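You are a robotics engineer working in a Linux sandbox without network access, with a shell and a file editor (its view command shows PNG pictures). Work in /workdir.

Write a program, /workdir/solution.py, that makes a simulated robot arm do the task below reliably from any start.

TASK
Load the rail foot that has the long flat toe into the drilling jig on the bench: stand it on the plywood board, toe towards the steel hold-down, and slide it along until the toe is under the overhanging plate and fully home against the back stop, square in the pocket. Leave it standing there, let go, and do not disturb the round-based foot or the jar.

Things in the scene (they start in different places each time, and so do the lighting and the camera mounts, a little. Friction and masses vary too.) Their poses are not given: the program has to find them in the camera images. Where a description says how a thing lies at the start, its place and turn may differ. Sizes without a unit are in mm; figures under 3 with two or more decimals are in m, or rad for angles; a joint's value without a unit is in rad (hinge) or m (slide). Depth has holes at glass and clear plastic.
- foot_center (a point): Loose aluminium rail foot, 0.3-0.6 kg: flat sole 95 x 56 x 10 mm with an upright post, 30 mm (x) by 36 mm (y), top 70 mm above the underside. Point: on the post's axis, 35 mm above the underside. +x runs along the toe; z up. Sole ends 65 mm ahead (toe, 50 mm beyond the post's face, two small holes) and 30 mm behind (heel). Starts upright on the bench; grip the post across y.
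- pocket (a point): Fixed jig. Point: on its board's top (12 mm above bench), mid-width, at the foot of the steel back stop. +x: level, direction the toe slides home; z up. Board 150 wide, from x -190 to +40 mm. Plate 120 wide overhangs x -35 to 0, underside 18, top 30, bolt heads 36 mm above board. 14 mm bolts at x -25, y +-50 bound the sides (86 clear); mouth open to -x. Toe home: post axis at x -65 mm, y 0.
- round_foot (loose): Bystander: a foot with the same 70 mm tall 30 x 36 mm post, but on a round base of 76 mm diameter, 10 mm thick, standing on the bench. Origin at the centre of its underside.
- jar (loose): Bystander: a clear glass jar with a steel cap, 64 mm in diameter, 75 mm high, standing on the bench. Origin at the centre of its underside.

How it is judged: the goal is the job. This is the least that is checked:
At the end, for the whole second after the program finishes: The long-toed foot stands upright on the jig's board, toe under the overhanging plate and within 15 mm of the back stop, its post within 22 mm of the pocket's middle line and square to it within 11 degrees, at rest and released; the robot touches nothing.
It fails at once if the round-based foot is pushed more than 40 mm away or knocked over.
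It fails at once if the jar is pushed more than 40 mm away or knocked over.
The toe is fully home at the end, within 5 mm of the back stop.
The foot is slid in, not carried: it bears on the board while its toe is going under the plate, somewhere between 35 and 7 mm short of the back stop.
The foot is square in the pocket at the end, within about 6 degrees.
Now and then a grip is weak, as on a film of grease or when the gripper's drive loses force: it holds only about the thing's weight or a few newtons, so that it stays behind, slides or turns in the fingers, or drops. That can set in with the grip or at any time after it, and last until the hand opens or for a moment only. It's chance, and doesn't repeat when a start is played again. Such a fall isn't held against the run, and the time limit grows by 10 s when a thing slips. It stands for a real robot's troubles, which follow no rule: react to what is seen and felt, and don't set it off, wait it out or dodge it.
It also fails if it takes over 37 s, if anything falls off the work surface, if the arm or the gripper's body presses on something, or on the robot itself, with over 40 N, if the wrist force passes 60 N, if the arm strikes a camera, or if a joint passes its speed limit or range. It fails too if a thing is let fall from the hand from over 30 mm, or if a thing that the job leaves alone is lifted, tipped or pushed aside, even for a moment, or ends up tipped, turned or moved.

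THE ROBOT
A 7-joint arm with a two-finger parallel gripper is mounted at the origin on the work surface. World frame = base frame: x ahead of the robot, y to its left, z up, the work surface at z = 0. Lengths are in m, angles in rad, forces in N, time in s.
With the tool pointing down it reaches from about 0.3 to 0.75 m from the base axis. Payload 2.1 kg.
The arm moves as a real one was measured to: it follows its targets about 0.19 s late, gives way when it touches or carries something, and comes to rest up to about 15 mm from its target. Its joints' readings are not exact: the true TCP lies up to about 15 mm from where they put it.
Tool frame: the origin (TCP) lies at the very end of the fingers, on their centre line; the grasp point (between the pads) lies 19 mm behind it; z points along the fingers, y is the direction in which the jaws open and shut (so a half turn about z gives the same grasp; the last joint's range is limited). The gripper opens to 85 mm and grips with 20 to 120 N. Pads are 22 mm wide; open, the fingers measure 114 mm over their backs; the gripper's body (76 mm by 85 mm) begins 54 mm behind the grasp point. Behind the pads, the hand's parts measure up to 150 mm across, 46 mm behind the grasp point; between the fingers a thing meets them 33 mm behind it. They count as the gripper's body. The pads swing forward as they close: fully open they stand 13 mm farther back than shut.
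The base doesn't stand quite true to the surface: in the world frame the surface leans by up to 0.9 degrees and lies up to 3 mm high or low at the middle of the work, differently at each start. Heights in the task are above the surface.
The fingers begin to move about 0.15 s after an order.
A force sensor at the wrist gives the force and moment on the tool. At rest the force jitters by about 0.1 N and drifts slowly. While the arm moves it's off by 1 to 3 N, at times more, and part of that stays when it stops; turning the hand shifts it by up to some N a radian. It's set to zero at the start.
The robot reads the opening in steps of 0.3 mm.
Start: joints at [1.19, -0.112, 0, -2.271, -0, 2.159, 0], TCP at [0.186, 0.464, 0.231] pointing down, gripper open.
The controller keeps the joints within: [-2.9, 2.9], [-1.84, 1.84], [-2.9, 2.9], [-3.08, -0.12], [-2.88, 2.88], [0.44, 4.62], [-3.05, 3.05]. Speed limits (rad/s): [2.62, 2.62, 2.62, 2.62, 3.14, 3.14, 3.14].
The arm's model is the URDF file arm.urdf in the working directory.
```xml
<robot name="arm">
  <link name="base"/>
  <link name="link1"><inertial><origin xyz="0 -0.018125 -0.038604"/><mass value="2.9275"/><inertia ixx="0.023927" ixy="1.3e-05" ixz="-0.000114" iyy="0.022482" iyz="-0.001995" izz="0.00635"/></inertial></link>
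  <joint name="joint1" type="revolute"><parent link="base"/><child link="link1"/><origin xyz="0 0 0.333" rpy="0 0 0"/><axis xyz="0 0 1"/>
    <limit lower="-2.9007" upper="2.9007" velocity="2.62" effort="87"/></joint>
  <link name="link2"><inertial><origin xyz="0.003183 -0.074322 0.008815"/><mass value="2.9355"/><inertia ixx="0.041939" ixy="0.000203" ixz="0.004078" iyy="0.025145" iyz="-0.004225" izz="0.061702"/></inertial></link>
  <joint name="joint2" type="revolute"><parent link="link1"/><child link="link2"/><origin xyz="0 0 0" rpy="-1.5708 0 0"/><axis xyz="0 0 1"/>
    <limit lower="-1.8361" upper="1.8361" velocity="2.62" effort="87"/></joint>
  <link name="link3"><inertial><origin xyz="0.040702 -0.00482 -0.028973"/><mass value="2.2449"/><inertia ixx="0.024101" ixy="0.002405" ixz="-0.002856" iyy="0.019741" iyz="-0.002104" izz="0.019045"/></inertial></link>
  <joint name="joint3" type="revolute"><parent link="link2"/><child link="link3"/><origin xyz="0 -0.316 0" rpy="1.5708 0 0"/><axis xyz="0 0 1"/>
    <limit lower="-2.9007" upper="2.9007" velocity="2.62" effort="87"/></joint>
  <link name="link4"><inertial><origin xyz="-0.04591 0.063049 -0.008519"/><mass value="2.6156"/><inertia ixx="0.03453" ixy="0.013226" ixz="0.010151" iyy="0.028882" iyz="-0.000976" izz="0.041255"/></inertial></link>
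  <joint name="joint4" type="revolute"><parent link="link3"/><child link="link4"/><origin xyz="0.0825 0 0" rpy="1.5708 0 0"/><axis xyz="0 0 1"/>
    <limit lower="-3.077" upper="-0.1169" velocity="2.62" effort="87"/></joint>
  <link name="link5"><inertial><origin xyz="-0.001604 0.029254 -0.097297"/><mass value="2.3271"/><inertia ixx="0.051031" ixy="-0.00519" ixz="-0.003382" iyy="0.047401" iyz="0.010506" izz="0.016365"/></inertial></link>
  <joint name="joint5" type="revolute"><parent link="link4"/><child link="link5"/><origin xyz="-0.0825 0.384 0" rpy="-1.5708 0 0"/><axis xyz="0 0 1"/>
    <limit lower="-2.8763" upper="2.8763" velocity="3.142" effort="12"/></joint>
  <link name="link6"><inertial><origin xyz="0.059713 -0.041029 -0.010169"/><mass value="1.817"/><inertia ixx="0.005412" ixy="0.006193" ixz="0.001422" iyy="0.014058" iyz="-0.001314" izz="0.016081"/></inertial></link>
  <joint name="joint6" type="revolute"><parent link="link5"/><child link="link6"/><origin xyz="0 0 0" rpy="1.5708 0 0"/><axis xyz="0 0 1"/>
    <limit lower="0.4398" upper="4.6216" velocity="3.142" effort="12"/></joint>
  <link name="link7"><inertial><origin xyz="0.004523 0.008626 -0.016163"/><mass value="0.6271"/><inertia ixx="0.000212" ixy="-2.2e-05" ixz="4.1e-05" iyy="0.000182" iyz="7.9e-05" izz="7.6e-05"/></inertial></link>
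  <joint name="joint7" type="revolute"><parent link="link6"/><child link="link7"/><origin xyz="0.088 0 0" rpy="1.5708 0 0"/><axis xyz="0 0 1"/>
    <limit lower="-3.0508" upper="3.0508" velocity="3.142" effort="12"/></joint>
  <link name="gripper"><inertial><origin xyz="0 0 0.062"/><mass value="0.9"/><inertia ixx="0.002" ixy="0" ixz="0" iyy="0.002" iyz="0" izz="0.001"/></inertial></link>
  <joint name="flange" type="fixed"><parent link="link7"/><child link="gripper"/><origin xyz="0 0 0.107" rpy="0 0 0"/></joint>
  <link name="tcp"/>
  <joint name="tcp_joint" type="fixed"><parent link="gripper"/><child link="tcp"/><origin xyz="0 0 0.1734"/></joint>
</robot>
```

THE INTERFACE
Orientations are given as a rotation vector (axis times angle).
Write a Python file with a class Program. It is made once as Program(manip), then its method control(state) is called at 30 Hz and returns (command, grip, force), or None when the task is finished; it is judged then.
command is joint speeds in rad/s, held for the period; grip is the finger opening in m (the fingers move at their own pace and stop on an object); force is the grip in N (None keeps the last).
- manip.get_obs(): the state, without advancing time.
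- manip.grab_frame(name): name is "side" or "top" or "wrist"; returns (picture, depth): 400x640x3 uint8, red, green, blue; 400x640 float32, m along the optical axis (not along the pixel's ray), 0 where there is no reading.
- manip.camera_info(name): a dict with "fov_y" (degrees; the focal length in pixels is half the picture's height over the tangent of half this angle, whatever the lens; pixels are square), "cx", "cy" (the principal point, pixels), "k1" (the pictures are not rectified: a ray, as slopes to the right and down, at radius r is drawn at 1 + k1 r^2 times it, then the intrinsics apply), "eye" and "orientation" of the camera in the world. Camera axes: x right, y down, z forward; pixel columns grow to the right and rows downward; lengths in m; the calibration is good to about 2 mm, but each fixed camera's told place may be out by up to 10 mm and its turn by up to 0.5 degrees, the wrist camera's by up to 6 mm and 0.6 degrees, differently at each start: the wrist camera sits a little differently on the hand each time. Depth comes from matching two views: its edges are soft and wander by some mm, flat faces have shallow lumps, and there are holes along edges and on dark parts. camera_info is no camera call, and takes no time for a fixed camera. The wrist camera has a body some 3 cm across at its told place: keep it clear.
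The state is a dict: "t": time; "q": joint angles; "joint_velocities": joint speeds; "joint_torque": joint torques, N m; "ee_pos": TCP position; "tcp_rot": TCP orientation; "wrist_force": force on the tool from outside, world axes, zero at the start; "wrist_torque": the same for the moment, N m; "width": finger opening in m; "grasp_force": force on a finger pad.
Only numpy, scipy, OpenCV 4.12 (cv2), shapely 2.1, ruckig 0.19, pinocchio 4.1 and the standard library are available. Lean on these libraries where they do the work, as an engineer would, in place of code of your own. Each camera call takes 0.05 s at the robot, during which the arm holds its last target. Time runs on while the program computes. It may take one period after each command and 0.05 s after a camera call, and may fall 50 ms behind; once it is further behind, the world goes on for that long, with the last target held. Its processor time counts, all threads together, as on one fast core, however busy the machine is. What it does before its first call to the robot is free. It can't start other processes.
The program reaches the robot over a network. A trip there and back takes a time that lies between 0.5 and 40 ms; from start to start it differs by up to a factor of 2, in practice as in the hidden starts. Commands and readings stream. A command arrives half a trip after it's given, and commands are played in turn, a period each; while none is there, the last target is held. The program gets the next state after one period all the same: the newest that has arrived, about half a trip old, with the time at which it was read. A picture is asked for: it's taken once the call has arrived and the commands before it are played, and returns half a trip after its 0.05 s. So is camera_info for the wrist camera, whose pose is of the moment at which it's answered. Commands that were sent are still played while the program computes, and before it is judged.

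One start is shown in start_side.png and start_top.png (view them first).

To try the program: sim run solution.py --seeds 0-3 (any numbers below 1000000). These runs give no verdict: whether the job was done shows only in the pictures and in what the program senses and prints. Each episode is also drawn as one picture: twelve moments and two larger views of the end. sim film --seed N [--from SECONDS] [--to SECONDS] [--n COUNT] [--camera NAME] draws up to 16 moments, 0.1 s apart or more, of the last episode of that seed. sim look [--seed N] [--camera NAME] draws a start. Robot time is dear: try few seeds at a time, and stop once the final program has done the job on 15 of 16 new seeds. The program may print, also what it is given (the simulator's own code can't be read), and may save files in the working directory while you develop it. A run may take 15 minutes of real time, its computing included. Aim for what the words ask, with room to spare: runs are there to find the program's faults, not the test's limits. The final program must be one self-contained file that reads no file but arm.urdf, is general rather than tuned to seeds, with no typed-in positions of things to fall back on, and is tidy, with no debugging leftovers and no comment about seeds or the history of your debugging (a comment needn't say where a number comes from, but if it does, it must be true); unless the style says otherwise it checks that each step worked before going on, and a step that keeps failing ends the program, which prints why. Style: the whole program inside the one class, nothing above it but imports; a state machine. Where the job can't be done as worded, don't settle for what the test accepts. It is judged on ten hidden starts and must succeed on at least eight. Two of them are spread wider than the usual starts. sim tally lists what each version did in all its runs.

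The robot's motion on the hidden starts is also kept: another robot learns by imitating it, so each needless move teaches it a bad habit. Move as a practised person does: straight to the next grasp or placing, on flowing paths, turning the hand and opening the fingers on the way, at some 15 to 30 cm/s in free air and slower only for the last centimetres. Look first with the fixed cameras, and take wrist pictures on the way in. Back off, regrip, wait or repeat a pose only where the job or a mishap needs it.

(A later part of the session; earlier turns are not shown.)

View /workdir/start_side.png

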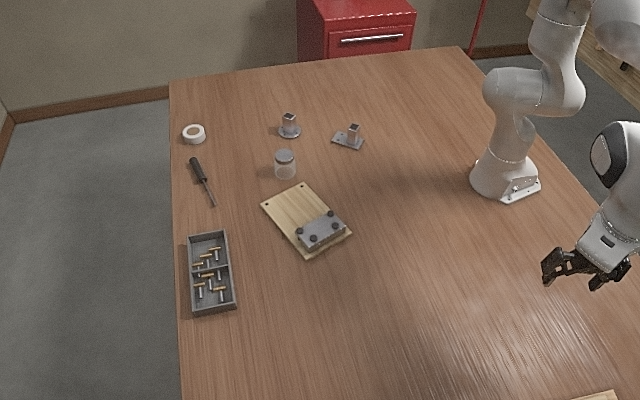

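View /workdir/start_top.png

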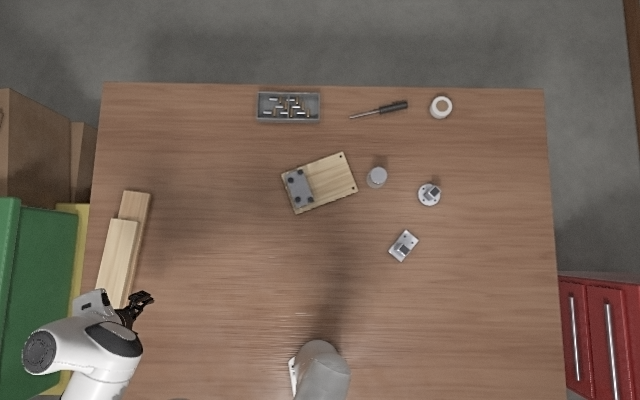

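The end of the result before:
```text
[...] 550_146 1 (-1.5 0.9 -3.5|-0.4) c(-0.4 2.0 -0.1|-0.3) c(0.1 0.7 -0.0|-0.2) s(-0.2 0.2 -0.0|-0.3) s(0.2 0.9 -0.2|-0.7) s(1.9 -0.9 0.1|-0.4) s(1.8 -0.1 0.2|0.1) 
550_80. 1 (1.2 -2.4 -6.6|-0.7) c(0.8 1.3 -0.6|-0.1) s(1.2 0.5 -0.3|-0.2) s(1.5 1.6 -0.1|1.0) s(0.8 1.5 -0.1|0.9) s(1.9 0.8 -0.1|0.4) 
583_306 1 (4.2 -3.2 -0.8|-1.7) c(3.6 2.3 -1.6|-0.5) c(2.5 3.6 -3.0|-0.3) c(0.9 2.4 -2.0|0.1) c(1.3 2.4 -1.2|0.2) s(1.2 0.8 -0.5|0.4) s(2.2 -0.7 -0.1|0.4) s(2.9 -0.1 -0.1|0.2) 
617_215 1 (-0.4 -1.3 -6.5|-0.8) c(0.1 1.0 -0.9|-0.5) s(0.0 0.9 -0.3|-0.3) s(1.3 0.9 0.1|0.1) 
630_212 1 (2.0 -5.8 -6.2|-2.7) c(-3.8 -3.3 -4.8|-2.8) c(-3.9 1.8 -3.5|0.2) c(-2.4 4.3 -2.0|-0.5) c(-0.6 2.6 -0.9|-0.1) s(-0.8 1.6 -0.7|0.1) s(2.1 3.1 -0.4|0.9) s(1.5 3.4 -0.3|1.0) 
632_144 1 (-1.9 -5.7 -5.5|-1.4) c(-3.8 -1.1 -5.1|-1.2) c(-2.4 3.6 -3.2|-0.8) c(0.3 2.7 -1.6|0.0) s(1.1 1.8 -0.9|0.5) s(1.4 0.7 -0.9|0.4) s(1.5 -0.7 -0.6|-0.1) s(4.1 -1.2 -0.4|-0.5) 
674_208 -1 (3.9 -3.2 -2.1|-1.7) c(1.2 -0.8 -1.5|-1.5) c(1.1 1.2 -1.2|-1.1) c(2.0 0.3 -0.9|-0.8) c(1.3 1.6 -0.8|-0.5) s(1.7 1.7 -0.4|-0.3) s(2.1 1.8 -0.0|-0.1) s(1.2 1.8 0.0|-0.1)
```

```bash
cd /workdir; python - <<'E'
s=open('solution.py').read()
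def rep(a,b):
    global s
    assert s.count(a)==1,(s.count(a),a)
    s=s.replace(a,b)
def between(a,b,new):
    global s
    i=s.index(a); j=s.index(b); s=s[:i]+new+s[j:]
rep('''        else:
            yield from self.stop()
        start = self.ref.translation
''','''        elif self.mode == "bearing":
            yield from self.stop()
        start, self.load = self.ref.translation, 0.0
''')
rep("        self.anchored = False        # whether the scene has been tied to the wrist camera\n","        self.surveyed = None         # the foot in the jig's frame, until the wrist camera has seen it\n")
between("        if not self.anchored:","    def sight_grasp",'''        self.foot = foot
        if self.surveyed is not None:
            self.anchor()
        return True

    def anchor(self):
        """Shift the surveyed scene by the amount that the fixed camera and the arm disagree at the foot."""
        shift = self.jig.rotation @ ((self.jig.actInv(self.foot.translation) - self.surveyed) * [1, 1, 0])
        self.jig = self.pose(shift) * self.jig
        self.obstacles = [(shapely.transform(outline, lambda xy: xy + shift[:2]), top)
                          for outline, top in self.obstacles]
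        self.surveyed = None

''')
rep('''        post = shapely.Point(self.foot.translation[:2])
        outlines''','''        self.surveyed = self.jig.actInv(self.foot.translation)
        post = shapely.Point(self.foot.translation[:2])
        outlines''')
rep('''        print("Done: the foot is home." if self.state == "done" else f"Giving up: {self.trouble}.")
''','''        print(f"Done: {self.seating()}." if self.state == "done" else f"Giving up: {self.trouble}.")
''')
rep('''"the foot stands short of home or askew", "reach")''','''f"not home: {self.seating()}", "reach")''')
rep('''    def lined_up(self):''','''    def seating(self):
        foot = self.jig.actInv(self.foot)
        x, y, _ = 1000 * foot.translation
        return (f"toe {1000 * self.HOME_X - x:.1f} mm from the stop, post {y:.1f} mm off the middle line, "
                f"turned {np.degrees(self.yaw(foot)):.1f} degrees")

    def lined_up(self):''')
between("    DT = 1 / 30","    def __init__",'''    DT = 1 / 30
    SPEED = 0.28
    ACCELERATION = 0.6
    TURN_RATE = 1.6
    JOINT_SPEED = 2.0
    WRIST_RANGE = 2.8
    EXPOSURE = 0.05
    MAX_VISITS = 5         # to any one state

    # The arm as a delayed system of springs and dampers; rough values, from its recorded motion.
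    DELAY, LAG = 0.10, 0.11
    JOINT_STIFFNESS = np.array([42.0, 31.0, 45.0, 24.0, 33.0, 23.0, 9.0])
    JOINT_DAMPING = np.array([6.0, 6.8, 5.0, 5.0, 3.0, 2.1, 1.1])
    HAND_STIFFNESS = np.array([395.0, 395.0, 395.0, 19.0, 19.0, 19.0])
    HAND_DAMPING = np.array([34.0, 34.0, 34.0, 2.4, 2.4, 2.4])
    FRICTION = np.array([1.1, 0.9, 0.0, 0.8, 0.6, 0.8, 0.3])

    INTEGRAL_GAIN = 2.2
    FORCE_GAIN = 0.006
    BIAS_LIMIT = np.array([0.05, 0.05, 0.05, 0.08, 0.08, 0.08])

    # Which of x, y, z, roll, pitch, yaw a fit may change.
    ALL_AXES, PLANAR_AXES, LEVEL_AXES, SLIP_AXES = (0, 1, 2, 3, 4, 5), (0, 1, 5), (2, 3, 4), (0, 2, 4)
    UP = np.array([0.0, 0.0, 1.0])

''')
open('solution.py','w').write(s)
E
cat solution.py; awk 'length>120' solution.py
```

```text
import itertools

import cv2
import numpy as np
import pinocchio as pin
import shapely
from scipy.interpolate import BSpline
from scipy.optimize import least_squares


class Program:
    """Loads the long-toed rail foot into the drilling jig.

    A state machine. Each state is a generator that yields once per control
    period and returns the name of the next state.

        look > reach > grip > carry > set_down > slide > release > check > done

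    After a mishap: put_down and regrip (the foot moved in the fingers),
    search (it is not in the hand), back_off (it jammed short of the stop).

    The foot's frame lies in its underside, on the post's axis. The jig's frame
    lies under the pocket point, so that its plane z = 0 is the bench.
    """

    # Shapes, as boxes (x0, x1, y0, y1, z0, z1) in the thing's own frame, mirrored in y.
    # Undersides are never seen, so they are put well out of the way.
    FOOT = np.array([[-0.030, 0.065, -0.028, 0.028, -0.05, 0.010],
                     [-0.015, 0.015, -0.018, 0.018, -0.05, 0.070]])
    BENCH = np.array([[-9.0, 9.0, -9.0, 9.0, -1.0, 0.0]])
    JIG = np.array([BENCH[0],
                    [-0.190, 0.040, -0.075, 0.075, -1.0, 0.012],
                    [-0.035, 0.030, -0.060, 0.060, 0.030, 0.042],
                    [0.000, 0.030, -0.060, 0.060, -1.0, 0.042],
                    [-0.034, -0.016, 0.041, 0.059, 0.000, 0.048],
                    [0.005, 0.025, 0.025, 0.045, 0.030, 0.048]])
    BOARD_TOP = 0.012
    POST_TOP = 0.070
    POST_WIDTH = 0.036
    PAD_WIDTH = 0.022

    # Places of the post's axis along the jig's x.
    HOME_X = -0.065
    SET_DOWN_X = -0.120

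    GRASP_HEIGHT = 0.032   # of the TCP above the foot's underside
    CARRY_HEIGHT = 0.034   # of the foot's underside; low, so that a dropped foot stays upright
    HOP_HEIGHT = 0.110     # the same, where there is no way round the bystanders
    CLEARANCE = 0.032
    REACH = 0.34, 0.76
    FOOT_WEIGHT = 4.4
    OPENING = 0.070
    GRIP_FORCE = 70.0
    BOARD_LOAD = 8.0       # on the board while sliding, the foot's weight included
    STOP_FORCE = 4.0       # over the board's drag
    JAM_FORCE = 16.0

    DT = 1 / 30
    SPEED = 0.28
    ACCELERATION = 0.6
    TURN_RATE = 1.6
    JOINT_SPEED = 2.0
    WRIST_RANGE = 2.8
    EXPOSURE = 0.05
    MAX_VISITS = 5         # to any one state

    # The arm as a delayed system of springs and dampers; rough values, from its recorded motion.
    DELAY, LAG = 0.10, 0.11
    JOINT_STIFFNESS = np.array([42.0, 31.0, 45.0, 24.0, 33.0, 23.0, 9.0])
    JOINT_DAMPING = np.array([6.0, 6.8, 5.0, 5.0, 3.0, 2.1, 1.1])
    HAND_STIFFNESS = np.array([395.0, 395.0, 395.0, 19.0, 19.0, 19.0])
    HAND_DAMPING = np.array([34.0, 34.0, 34.0, 2.4, 2.4, 2.4])
    FRICTION = np.array([1.1, 0.9, 0.0, 0.8, 0.6, 0.8, 0.3])

    INTEGRAL_GAIN = 2.2
    FORCE_GAIN = 0.006
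    BIAS_LIMIT = np.array([0.05, 0.05, 0.05, 0.08, 0.08, 0.08])

    # Which of x, y, z, roll, pitch, yaw a fit may change.
    ALL_AXES, PLANAR_AXES, LEVEL_AXES, SLIP_AXES = (0, 1, 2, 3, 4, 5), (0, 1, 5), (2, 3, 4), (0, 2, 4)
    UP = np.array([0.0, 0.0, 1.0])

    def __init__(self, manip):
        cv2.setNumThreads(1)
        self.manip = manip
        self.arm = pin.buildModelFromUrdf("arm.urdf")
        self.arm_data = self.arm.createData()
        self.tcp, self.flange = self.arm.getFrameId("tcp"), self.arm.getFrameId("gripper")
        self.states = {state.__name__: state for state in (
            self.look, self.reach, self.grip, self.carry, self.set_down, self.slide,
            self.release, self.check, self.put_down, self.regrip, self.search, self.back_off)}
        self.visits = dict.fromkeys(self.states, 0)
        self.state = self.steps = None
        self.trouble = ""

        self.obs = self.hand = None
        self.forces, self.pad_forces = [], []   # recent readings
        self.rays = {}               # per camera
        self.mount = None            # wrist camera in the tool frame
        self.jig = self.foot = None
        self.obstacles = []          # (outline, height) of all that stands on the bench
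        self.surveyed = None         # the foot in the jig's frame, until the wrist camera has seen it
        self.grasp = None            # hand in the foot's frame
        self.bearing_force = 0.0     # vertical wrist force at which the board has its load

        self.ref = self.expected = self.q_ref = self.q_target = None
        self.sent = []               # recent (time, ref)
        self.bias, self.lead, self.q_speed = np.zeros(6), np.zeros(7), np.zeros(7)
        self.load = 0.0              # weight that the arm is expected to carry
        self.mode = "free"           # or "bearing", or "slack"
        self.opening = 0.085

    # ------------------------------------------------------------ state machine

    def control(self, state):
        elapsed = state["t"] - self.obs["t"] if self.obs else self.DT
        self.obs = state
        self.hand = self.tool_pose(state["q"])
        self.forces = self.forces[-14:] + [state["wrist_force"]]
        self.pad_forces = self.pad_forces[-1:] + [state["grasp_force"]]
        if self.state is None:
            self.ref = self.expected = self.hand
            self.q_ref = self.q_target = np.array(state["q"])
            self.enter("look")
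        while self.state in self.states:
            try:
                next(self.steps)
                return self.servo(elapsed), self.opening, self.GRIP_FORCE
            except StopIteration as end:
                self.enter(end.value)
        print(f"Done: {self.seating()}." if self.state == "done" else f"Giving up: {self.trouble}.")
        return None

    def enter(self, name):
        if name in self.states:
            self.visits[name] += 1
            if self.visits[name] > self.MAX_VISITS:
                self.trouble = f"'{name}' was tried {self.MAX_VISITS} times; last, {self.trouble}"
                name = "failed"
            else:
                self.steps = self.states[name]()
        self.state = name

    def mishap(self, why, next_state):
        self.trouble = why
        print(f"{self.obs['t']:.1f} s, {self.state}: {why}")
        return next_state

    # ------------------------------------------------------------------- states

    def look(self):
        """Find the jig, the foot and the bystanders with a fixed camera."""
        if self.mount is None:
            self.calibrate_wrist_camera()
        for camera in ("top", "side"):
            if self.survey(self.fixed_view(camera)):
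                self.opening = self.OPENING
                return "reach"
        yield
        return self.mishap("the jig and the foot were not both seen", "look")

    def reach(self):
        """Swoop onto the post, correcting the aim with wrist pictures on the way in."""
        turn = self.choose_grasp()
        start, end = self.ref.translation, (self.foot * self.grasp).translation
        height = max(0.085, min(0.17, start[2] - end[2]))
        points = [start, end + height * self.UP, end + 0.65 * height * self.UP, end]
        middle = (points[0] + points[1]) / 2
        if np.linalg.norm(end[:2] - start[:2]) > 0.3:
            middle[:2] *= max(1.0, 0.40 / np.linalg.norm(middle[:2]))   # keep off the arm's base
            points.insert(1, middle)
        path = self.timed(*self.curve(points, turn, 0.0, 0.7), arrival=0.045)

        pictures_at, seen = [0.20, 0.10], False
        for left in self.follow(path, lambda: self.foot * self.grasp):
            if pictures_at and left < pictures_at[0]:
                pictures_at = [at for at in pictures_at if at < left]
                seen |= self.sight_foot(self.wrist_view()[1])
            if not pictures_at and not seen:
                return self.mishap("the foot is not where it was expected", "search")
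            if left < 0.08 and self.jolt() > 10:
                return self.mishap("the fingers touched something on the way down", "search")
            yield
        arrived = yield from self.wait_for(lambda: self.miss() < 0.006, 1.0)
        return "grip" if arrived else self.mishap("the hand did not get to the post", "search")

    def grip(self):
        """Close on the post, and see how the foot sits in the hand."""
        unloaded = self.force(5)[2]
        self.opening = 0.0
        yield from self.wait_for(lambda: self.holding() and min(self.pad_forces) > 0.6 * self.GRIP_FORCE, 0.8)
        grasp = self.sight_grasp(*self.wrist_view()) if self.holding() else None
        if grasp is None:
            return self.mishap("the fingers did not close on the post", "search")
        self.grasp = grasp
        self.foot = self.hand * grasp.inverse()
        if self.lined_up():
            self.bearing_force = unloaded + self.BOARD_LOAD / 2
            return "slide"
        return "carry"

    def carry(self):
        """Lift, go round the bystanders while turning, and glide down to the board."""
        path = self.plan_carry()
        self.load = self.FOOT_WEIGHT
        lift_off = self.hand.translation[2]
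        last_picture, left_then, hanging = -np.inf, np.inf, []
        for left in self.follow(path, lambda: self.in_jig(self.SET_DOWN_X) * self.grasp):
            if not self.holding():
                return self.mishap("the foot fell out of the fingers", "search")
            self.foot = self.hand * self.grasp.inverse()
            if self.jolt() > 12:
                self.slacken()
                return self.mishap("the foot ran into something", "put_down")
            slipping = self.grip_weak()
            if hanging or self.hand.translation[2] > lift_off + 0.006:
                hanging = hanging[-14:] + [self.force(1)[2]]
                lightened = self.force(2)[2] > np.median(hanging) + 3
                landing = left < 0.025 < left_then
                if not slipping and self.obs["t"] - last_picture > (0.2 if lightened or landing else 0.6):
                    last_picture, left_then = self.obs["t"], left
                    slipping = self.sight_jig_and_slip()
            if slipping and not self.above_obstacle():
                return self.mishap("the foot is slipping in the fingers", "put_down")
            yield
        if not hanging:
            return self.mishap("the foot did not come off the bench", "put_down")
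        self.bearing_force = np.median(hanging) + self.BOARD_LOAD
        return "set_down"

    def set_down(self):
        """Sink until the board takes the foot's weight."""
        self.mode, self.load = "bearing", 0.0
        for _ in range(45):
            height = (self.jig.inverse() * self.hand * self.grasp.inverse()).translation[2]
            if not self.holding():
                return self.mishap("the foot fell out of the fingers", "search")
            if self.force(2)[2] > self.bearing_force - 0.65 * self.BOARD_LOAD and height < self.BOARD_TOP + 0.008:
                return "slide"
            if height < self.BOARD_TOP - 0.007:
                return self.mishap("the fingers slid down the post", "regrip")
            yield
        return self.mishap("the foot did not come to stand on the board", "put_down")

    def slide(self):
        """Push the foot along the board until the back stop is felt."""
        self.mode = "bearing"
        forward = self.jig.rotation[:, 0]
        idle, drag = self.force(10) @ forward, 0.0
        start, beyond = self.ref.translation, self.HOME_X + 0.025
        end = start + (beyond - self.jig.actInv(self.ref * self.grasp.inverse()).translation[0]) * forward
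        path = self.timed(*self.curve([start, end]), speed=0.07, arrival=0.005)
        blocked, last_picture = False, self.obs["t"]
        for _ in itertools.chain(self.follow(path, lambda: self.in_jig(beyond) * self.grasp), range(15)):
            if not self.holding():
                return self.mishap("the fingers came off the post", "search")
            self.foot = self.hand * self.grasp.inverse()
            x, _, z = self.jig.actInv(self.foot.translation)
            if z < self.BOARD_TOP - 0.007:
                return self.mishap("the fingers slid down the post", "regrip")
            push = idle - np.max(np.array(self.forces[-3:]) @ forward)
            if x < self.HOME_X - 0.007:
                drag += 0.2 * (push - drag)
                blocked = push > self.JAM_FORCE
            else:
                blocked = push > max(drag, self.STOP_FORCE) + self.STOP_FORCE
            if blocked or x > self.HOME_X + 0.010:
                break
            if self.obs["t"] - last_picture > (0.15 if self.grip_weak() else 0.7):
                last_picture = self.obs["t"]
                if self.sight_jig_and_slip():
                    break
            yield
        slipped = self.sight_jig_and_slip()
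        if self.is_home(0.006 if blocked else 0.0015):
            return "release"
        if slipped:
            return self.mishap("the foot stayed behind in the fingers", "regrip")
        return self.mishap("the foot did not get home", "back_off")

    def release(self):
        """Stop pushing, so that the arm does not spring forward, and let go."""
        opened = yield from self.let_go()
        return "check" if opened else self.mishap("the fingers did not open", "release")

    def check(self):
        """Lift the hand clear and see that the foot is home."""
        start = self.ref.translation
        yield from self.follow(self.timed(*self.curve([start, start + 0.09 * self.UP]), arrival=0.15))
        yield from self.wait_for(lambda: self.miss() < 0.015, 1.0)
        for _ in range(2):
            points = self.wrist_view()[1]
            self.sight_jig(points)
            if not self.sight_foot(points):
                return self.mishap("the foot is not to be seen in the jig", "search")
            if self.is_home(0.0035):
                return "done"
        return self.mishap(f"not home: {self.seating()}", "reach")

    def put_down(self):
        """Stop, and stand the foot on whatever is below it."""
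        hanging = self.force(3)[2]
        below = self.jig.actInv(self.ref.translation) * [1, 1, 0]
        end = self.jig.act(below + (self.GRASP_HEIGHT + self.BOARD_TOP * self.over_board(below, 0.02)) * self.UP)
        self.ref = self.pose(min(0.0, self.hand.translation[2] - self.ref.translation[2]) * self.UP) * self.ref
        self.q_ref, self.load = self.joints_for(self.ref), 0.0
        path = self.timed(*self.curve([self.ref.translation, end]), speed=0.1, arrival=0.04)
        for _ in itertools.chain(self.follow(path), range(10)):
            if not self.holding():
                return self.mishap("the foot fell out of the fingers", "search")
            self.foot = self.hand * self.grasp.inverse()
            if self.force(2)[2] > hanging + 10:
                break
            yield
        return "regrip"

    def regrip(self):
        """Open, and centre the fingers on the post that stands between them."""
        yield from self.let_go()
        if not self.sight_foot(self.wrist_view()[1]):
< truncated lines 321-638 >
... + 1e-4 * np.eye(7), jacobian.T @ error)
            q = np.clip(q, self.arm.lowerPositionLimit + 0.05, self.arm.upperPositionLimit - 0.05)
        return q

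    # ------------------------------------------------------------------ cameras

    def camera_points(self, camera, depth):
        """A grid of points in the camera's frame, NaN where there is no reading."""
        stride = 3 if camera == "wrist" else 1
        if camera not in self.rays:
            info = self.manip.camera_info(camera)
            focal = depth.shape[0] / 2 / np.tan(np.radians(info["fov_y"]) / 2)
            rows, columns = np.indices(depth.shape)[:, ::stride, ::stride]
            drawn = np.dstack([columns - info["cx"], rows - info["cy"]]).astype(np.float32) / np.float32(focal)
            drawn_square = square = drawn[..., 0] ** 2 + drawn[..., 1] ** 2
            for _ in range(4):
                scale = 1 + float(info["k1"]) * square
                square = drawn_square / scale ** 2
            self.rays[camera] = np.dstack([drawn / scale[..., None], np.ones_like(scale)])
        depth = depth[::stride, ::stride]
        return self.rays[camera] * np.where(depth > 0, depth, np.nan)[..., None]

    def camera_pose(self, camera):
        info = self.manip.camera_info(camera)
        return pin.SE3(pin.exp3(np.array(info["orientation"])), np.array(info["eye"]))

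    def fixed_view(self, camera):
        """A grid of world points; NaN outside the arm's reach."""
        points = self.camera_points(camera, self.manip.grab_frame(camera)[1])
        points = self.local(self.camera_pose(camera).inverse(), points)
        radius = np.hypot(points[..., 0], points[..., 1])
        points[~((points[..., 0] > 0.1) & (radius > 0.2) & (radius < 0.95))] = np.nan
        return points

    def wrist_view(self, as_grid=False):
        """The hand's pose when the picture was taken, and the world points seen, less the hand's own."""
        before = self.manip.get_obs()
        depth = self.manip.grab_frame("wrist")[1]
        after = self.manip.get_obs()
        share = np.clip(1 - self.EXPOSURE / max(after["t"] - before["t"], 1e-6), 0, 1)
        hand = self.tool_pose((1 - share) * np.array(before["q"]) + share * np.array(after["q"]))
        points = self.local(self.mount.inverse(), self.camera_points("wrist", depth))
        x, y, z = np.moveaxis(points, -1, 0)
        fingers = (z < 0.006) & (np.abs(x) < 0.04) & (np.abs(y) > before["width"] / 2 - 0.004)
        points[fingers | (z < -0.05)] = np.nan
        points = self.local(hand.inverse(), points)
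        return hand, points if as_grid else points[np.isfinite(points[..., 2])]

    def calibrate_wrist_camera(self):
        """Correct the camera's told place on the hand by where it sees the open pads."""
        self.mount = self.hand.actInv(self.camera_pose("wrist"))
        points = self.camera_points("wrist", self.manip.grab_frame("wrist")[1]).reshape(-1, 3)
        points = self.local(self.mount.inverse(), points)
        x, y, z = points[(points[:, 2] > -0.045) & (points[:, 2] < -0.02) & (np.abs(points[:, 0]) < 0.025)].T
        if min((y > 0).sum(), (y < 0).sum()) > 50:
            error = np.array([np.percentile(x, 4) + self.PAD_WIDTH / 2,
                              (np.percentile(y[y > 0], 25) + np.percentile(y[y < 0], 75)) / 2, 0.0])
            self.mount = self.pose(-np.clip(error, -0.008, 0.008)) * self.mount

    # --------------------------------------------------------------- perception

    def survey(self, cloud):
        """Find the jig, the foot and the obstacles in a fixed camera's view."""
        bench = self.fit(self.BENCH, self.pose(np.zeros(3)), self.on_bench(cloud), self.LEVEL_AXES)
        blobs = self.blobs(cloud, bench, 0.024)
        self.jig = self.find_jig(cloud, bench, blobs)
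        self.foot = None if self.jig is None else self.find_foot(cloud, self.jig)
        if self.foot is None:
            return False
        self.surveyed = self.jig.actInv(self.foot.translation)
        post = shapely.Point(self.foot.translation[:2])
        outlines = [(shapely.multipoints(blob[:, :2]).convex_hull.simplify(0.002), top) for blob, top in blobs]
        self.obstacles = [(outline, top) for outline, top in outlines if not outline.contains(post)]
        return True

    def blobs(self, cloud, bench, above):
        """(points, top height) of each thing that rises over a height; the arm is too tall to count."""
        heights = (cloud - bench.translation) @ bench.rotation[:, 2]
        count, labels, stats, _ = cv2.connectedComponentsWithStats((heights > above).astype(np.uint8))
        blobs = []
        for label in range(1, count):
            x, y, width, height, area = stats[label]
            if area >= 30:
                window = np.s_[y:y + height, x:x + width]
                own = labels[window] == label
                top = np.percentile(heights[window][own], 85)
                if top < 0.11:
                    blobs.append((cloud[window][own], top))
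        return blobs

    def find_jig(self, cloud, bench, blobs):
        """The jig is the plate-sized blob that has the board on one side."""
        best, best_share = None, 0.7
        for blob, top in blobs:
            centre, sides, angle = cv2.minAreaRect(blob[:, :2].astype(np.float32))
            if abs(top - 0.044) > 0.01 or abs(max(sides) - 0.125) > 0.025 or abs(min(sides) - 0.07) > 0.025:
                continue
            place = bench.actInv(np.append(centre, 0.0)) * [1, 1, 0]
            points = self.thin(self.near(cloud, centre, 0.23), 1500)
            guesses = [bench * self.pose(place, np.radians(angle + 90 * k)) for k in range(4)]
            guess = min(guesses, key=lambda pose: self.misfit(self.JIG, pose, points))
            jig = self.fit(self.JIG, guess, points, self.PLANAR_AXES)
            seen = self.local(jig, points)
            seen = seen[self.over_board(seen)]
            share = np.mean(np.abs(self.distance(self.JIG, seen)) < 0.005)
            if share > best_share:
                best, best_share = jig, share
        return best

    def find_foot(self, cloud, jig):
        """The foot is the post that has a long toe beside it, or that stands on the board."""
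        best, best_share = None, 0.6
        for blob, top in self.blobs(cloud, jig, 0.058):
            head = self.local(jig, blob)
            head = head[head[:, 2] > top - 0.008]
            if not 0.02 < np.ptp(np.percentile(head[:, :2], [3, 97], axis=0), axis=0).max() < 0.048:
                continue
            base = np.append(np.median(head[:, :2], axis=0), max(0.0, top - self.POST_TOP - 0.001))
            points = self.thin(self.near(cloud, jig.act(base), 0.08), 1200)
            background = self.distance(self.JIG, self.local(jig, points))
            guesses = [jig * self.pose(base, yaw) for yaw in np.linspace(-np.pi, np.pi, 36, endpoint=False)]
            foot = min(guesses, key=lambda pose: self.misfit(self.FOOT, pose, points, background))
            x, y, z = self.local(foot, points).T
            toe = (x > 0.042) & (x < 0.061) & (np.abs(y) < 0.024) & (z < 0.025)
            on_board = base[2] > 0.006 and self.over_board(base)
            share = 1.0 if on_board else np.sum(background[toe] > 0.005) / max(toe.sum(), 20)
            if share > best_share:
                best, best_share = self.fit(self.FOOT, foot, points[background > 0.005], self.PLANAR_AXES), share
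        return best

    def level(self, points):
        """Update the height and lean of the bench from a wrist picture."""
        self.jig = self.fit(self.JIG, self.jig, self.thin(points, 400), self.LEVEL_AXES)

    def sight_jig(self, points):
        """Update the jig's pose from a wrist picture, as far as it shows enough of it."""
        points = points[self.distance(self.FOOT, self.local(self.foot, points)) > 0.008]
        seen = self.local(self.jig, points)
        if np.sum(self.over_board(seen)) > 0.06 * len(points):
            about = self.thin(points[self.over_board(seen, 0.04)], 2500)
            jig = self.fit(self.JIG, self.jig, about, self.ALL_AXES, reluctance=1.0)
            change = self.between(self.jig, jig)
            if np.linalg.norm(change[:3]) < 0.025 and np.linalg.norm(change[3:]) < 0.07:
                self.jig = jig
                return
        self.level(points)

    def sight_foot(self, points):
        """Update the standing foot's pose from a wrist picture; False if it is not there."""
        expected = self.jig.actInv(self.foot)
        self.level(points)
        seen = self.near(self.local(self.jig, points), expected.translation, 0.055)
        head = seen[(seen[:, 2] > 0.06) & (seen[:, 2] < 0.095)]
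        if len(head) < 20:
            return False
        place = np.append(np.median(head[:, :2], axis=0), np.percentile(head[:, 2], 75) - self.POST_TOP)
        guess = self.jig * self.pose(place, self.yaw(expected))
        points = self.foreground(self.near(points, guess.translation, 0.1), guess)
        foot = self.fit(self.FOOT, guess, points, self.ALL_AXES)
        if not self.explains(foot, points):
            return False
        on_jig = self.jig.actInv(foot)
        if on_jig.rotation[2, 2] > np.cos(0.07):   # upright, to within what the fit can tell
            foot = self.jig * self.pose(on_jig.act(0.045 * self.UP) - 0.045 * self.UP, self.yaw(on_jig))
        self.foot = foot
        if self.surveyed is not None:
            self.anchor()
        return True

    def anchor(self):
        """Shift the surveyed scene by the amount that the fixed camera and the arm disagree at the foot."""
        shift = self.jig.rotation @ ((self.jig.actInv(self.foot.translation) - self.surveyed) * [1, 1, 0])
        self.jig = self.pose(shift) * self.jig
        self.obstacles = [(shapely.transform(outline, lambda xy: xy + shift[:2]), top)
                          for outline, top in self.obstacles]
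        self.surveyed = None

    def sight_grasp(self, hand, points):
        """The hand's pose in the held foot's frame, or None if the foot is not between the pads."""
        guess = hand * self.grasp.inverse()
        x, y, z = self.local(guess, points).T
        between_pads = np.abs(y) < 0.013
        post = z[between_pads & (np.abs(x) < 0.028)]
        if len(post) < 50:
            return None
        guess = guess * self.pose((np.percentile(post, 95) - self.POST_TOP) * self.UP)
        points = self.foreground(points[between_pads], guess)
        foot = self.fit(self.FOOT, guess, points, self.SLIP_AXES)
        return foot.actInv(hand) if self.explains(foot, points) else None

    def sight_jig_and_slip(self):
        """Update the jig and the held foot from a new picture; True if the foot has moved in the fingers."""
        hand, points = self.wrist_view()
        self.sight_jig(points)
        grasp = self.sight_grasp(hand, points)
        if grasp is None:
            return True
        self.foot = hand * grasp.inverse()
        change = self.between(self.grasp, grasp)
        moved = max(np.linalg.norm(change[:3]), 0.08 * np.linalg.norm(change[3:]))
        return moved > (0.003 if self.grip_weak() else 0.005)

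    def foreground(self, points, foot):
        """The points about the foot that are neither bench nor jig."""
        points = points[self.distance(self.FOOT, self.local(foot, points)) < 0.035]
        return self.thin(points[self.distance(self.JIG, self.local(self.jig, points)) > 0.005], 700)

    def explains(self, foot, points):
        seen = self.local(foot, points)
        gaps = np.abs(self.distance(self.FOOT, seen))
        on_post = np.sum((gaps < 0.003) & (seen[:, 2] > 0.04))
        return on_post > 25 and np.sum(gaps < 0.003) > 0.8 * np.sum(gaps < 0.015)

    def fit(self, boxes, pose, points, axes, reluctance=0.3):
        """Move a shape along some of its own axes until the points lie on it, coarsely and then finely."""
        axes = list(axes)
        unit = np.array([1.0, 1.0, 1.0, 10.0, 10.0, 10.0])[axes]
        if len(points) < 30:
            return pose

        def moved(steps):
            twist = np.zeros(6)
            twist[axes] = steps * unit
            return pose * pin.exp6(twist)

        def residuals(steps):
            return self.distance(boxes, self.local(moved(steps), points))

        steps = np.zeros(len(axes))
        for scale in (0.012, 0.008, 0.004, 0.002, 0.002):
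            weights = 1 / np.sqrt(1 + (residuals(steps) / scale) ** 2)
            steps = least_squares(lambda s: np.append(weights * residuals(s), reluctance * s),
                                  steps, x_scale=0.02, max_nfev=3).x
        return moved(steps)

    def misfit(self, boxes, pose, points, background=np.inf):
        gaps = np.minimum(self.distance(boxes, self.local(pose, points)), background)
        return np.minimum(np.abs(gaps), 0.008).mean()

    # ----------------------------------------------------------------- geometry

    @staticmethod
    def distance(boxes, points):
        """Signed distance of points from a union of boxes and its mirror image in y."""
        columns = np.array([points[:, 0], np.abs(points[:, 1]), points[:, 2]])
        beyond = np.maximum(boxes[:, 0::2, None] - columns, columns - boxes[:, 1::2, None])
        outside = np.sqrt((np.maximum(beyond, 0) ** 2).sum(axis=1))
        return (outside + np.minimum(beyond.max(axis=1), 0)).min(axis=0)

    @classmethod
    def over_board(cls, points, margin=0.0):
        """Which points, in the jig's frame, lie within the board's outline."""
        x0, x1, _, y1 = cls.JIG[1, :4] + [-margin, margin, -margin, margin]
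        return (points[..., 0] > x0) & (points[..., 0] < x1) & (np.abs(points[..., 1]) < y1)

    @classmethod
    def on_bench(cls, cloud):
        return cls.thin(cloud[np.abs(cloud[..., 2]) < 0.04], 1200)

    @staticmethod
    def near(points, centre, radius):
        return points[(points[..., 0] - centre[0]) ** 2 + (points[..., 1] - centre[1]) ** 2 < radius ** 2]

    @staticmethod
    def thin(points, count):
        return points if len(points) <= count else points[np.random.default_rng(0).choice(len(points), count, False)]

    @staticmethod
    def local(pose, points):
        return (points - pose.translation) @ pose.rotation

    @classmethod
    def pose(cls, place, yaw=0.0):
        return pin.SE3(pin.exp3(yaw * cls.UP), np.array(place, dtype=float))

    @staticmethod
    def yaw(pose):
        return np.arctan2(pose.rotation[1, 0], pose.rotation[0, 0])

    @staticmethod
    def wrap(angle):
        return (angle + np.pi) % (2 * np.pi) - np.pi

    @staticmethod
    def between(a, b):
        """Shift and rotation vector, in the parent's axes, that take pose a to pose b."""
        return np.concatenate([b.translation - a.translation, pin.log3(b.rotation @ a.rotation.T)])

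    @staticmethod
    def shifted(pose, change):
        return pin.SE3(pin.exp3(change[3:]) @ pose.rotation, pose.translation + change[:3])
```

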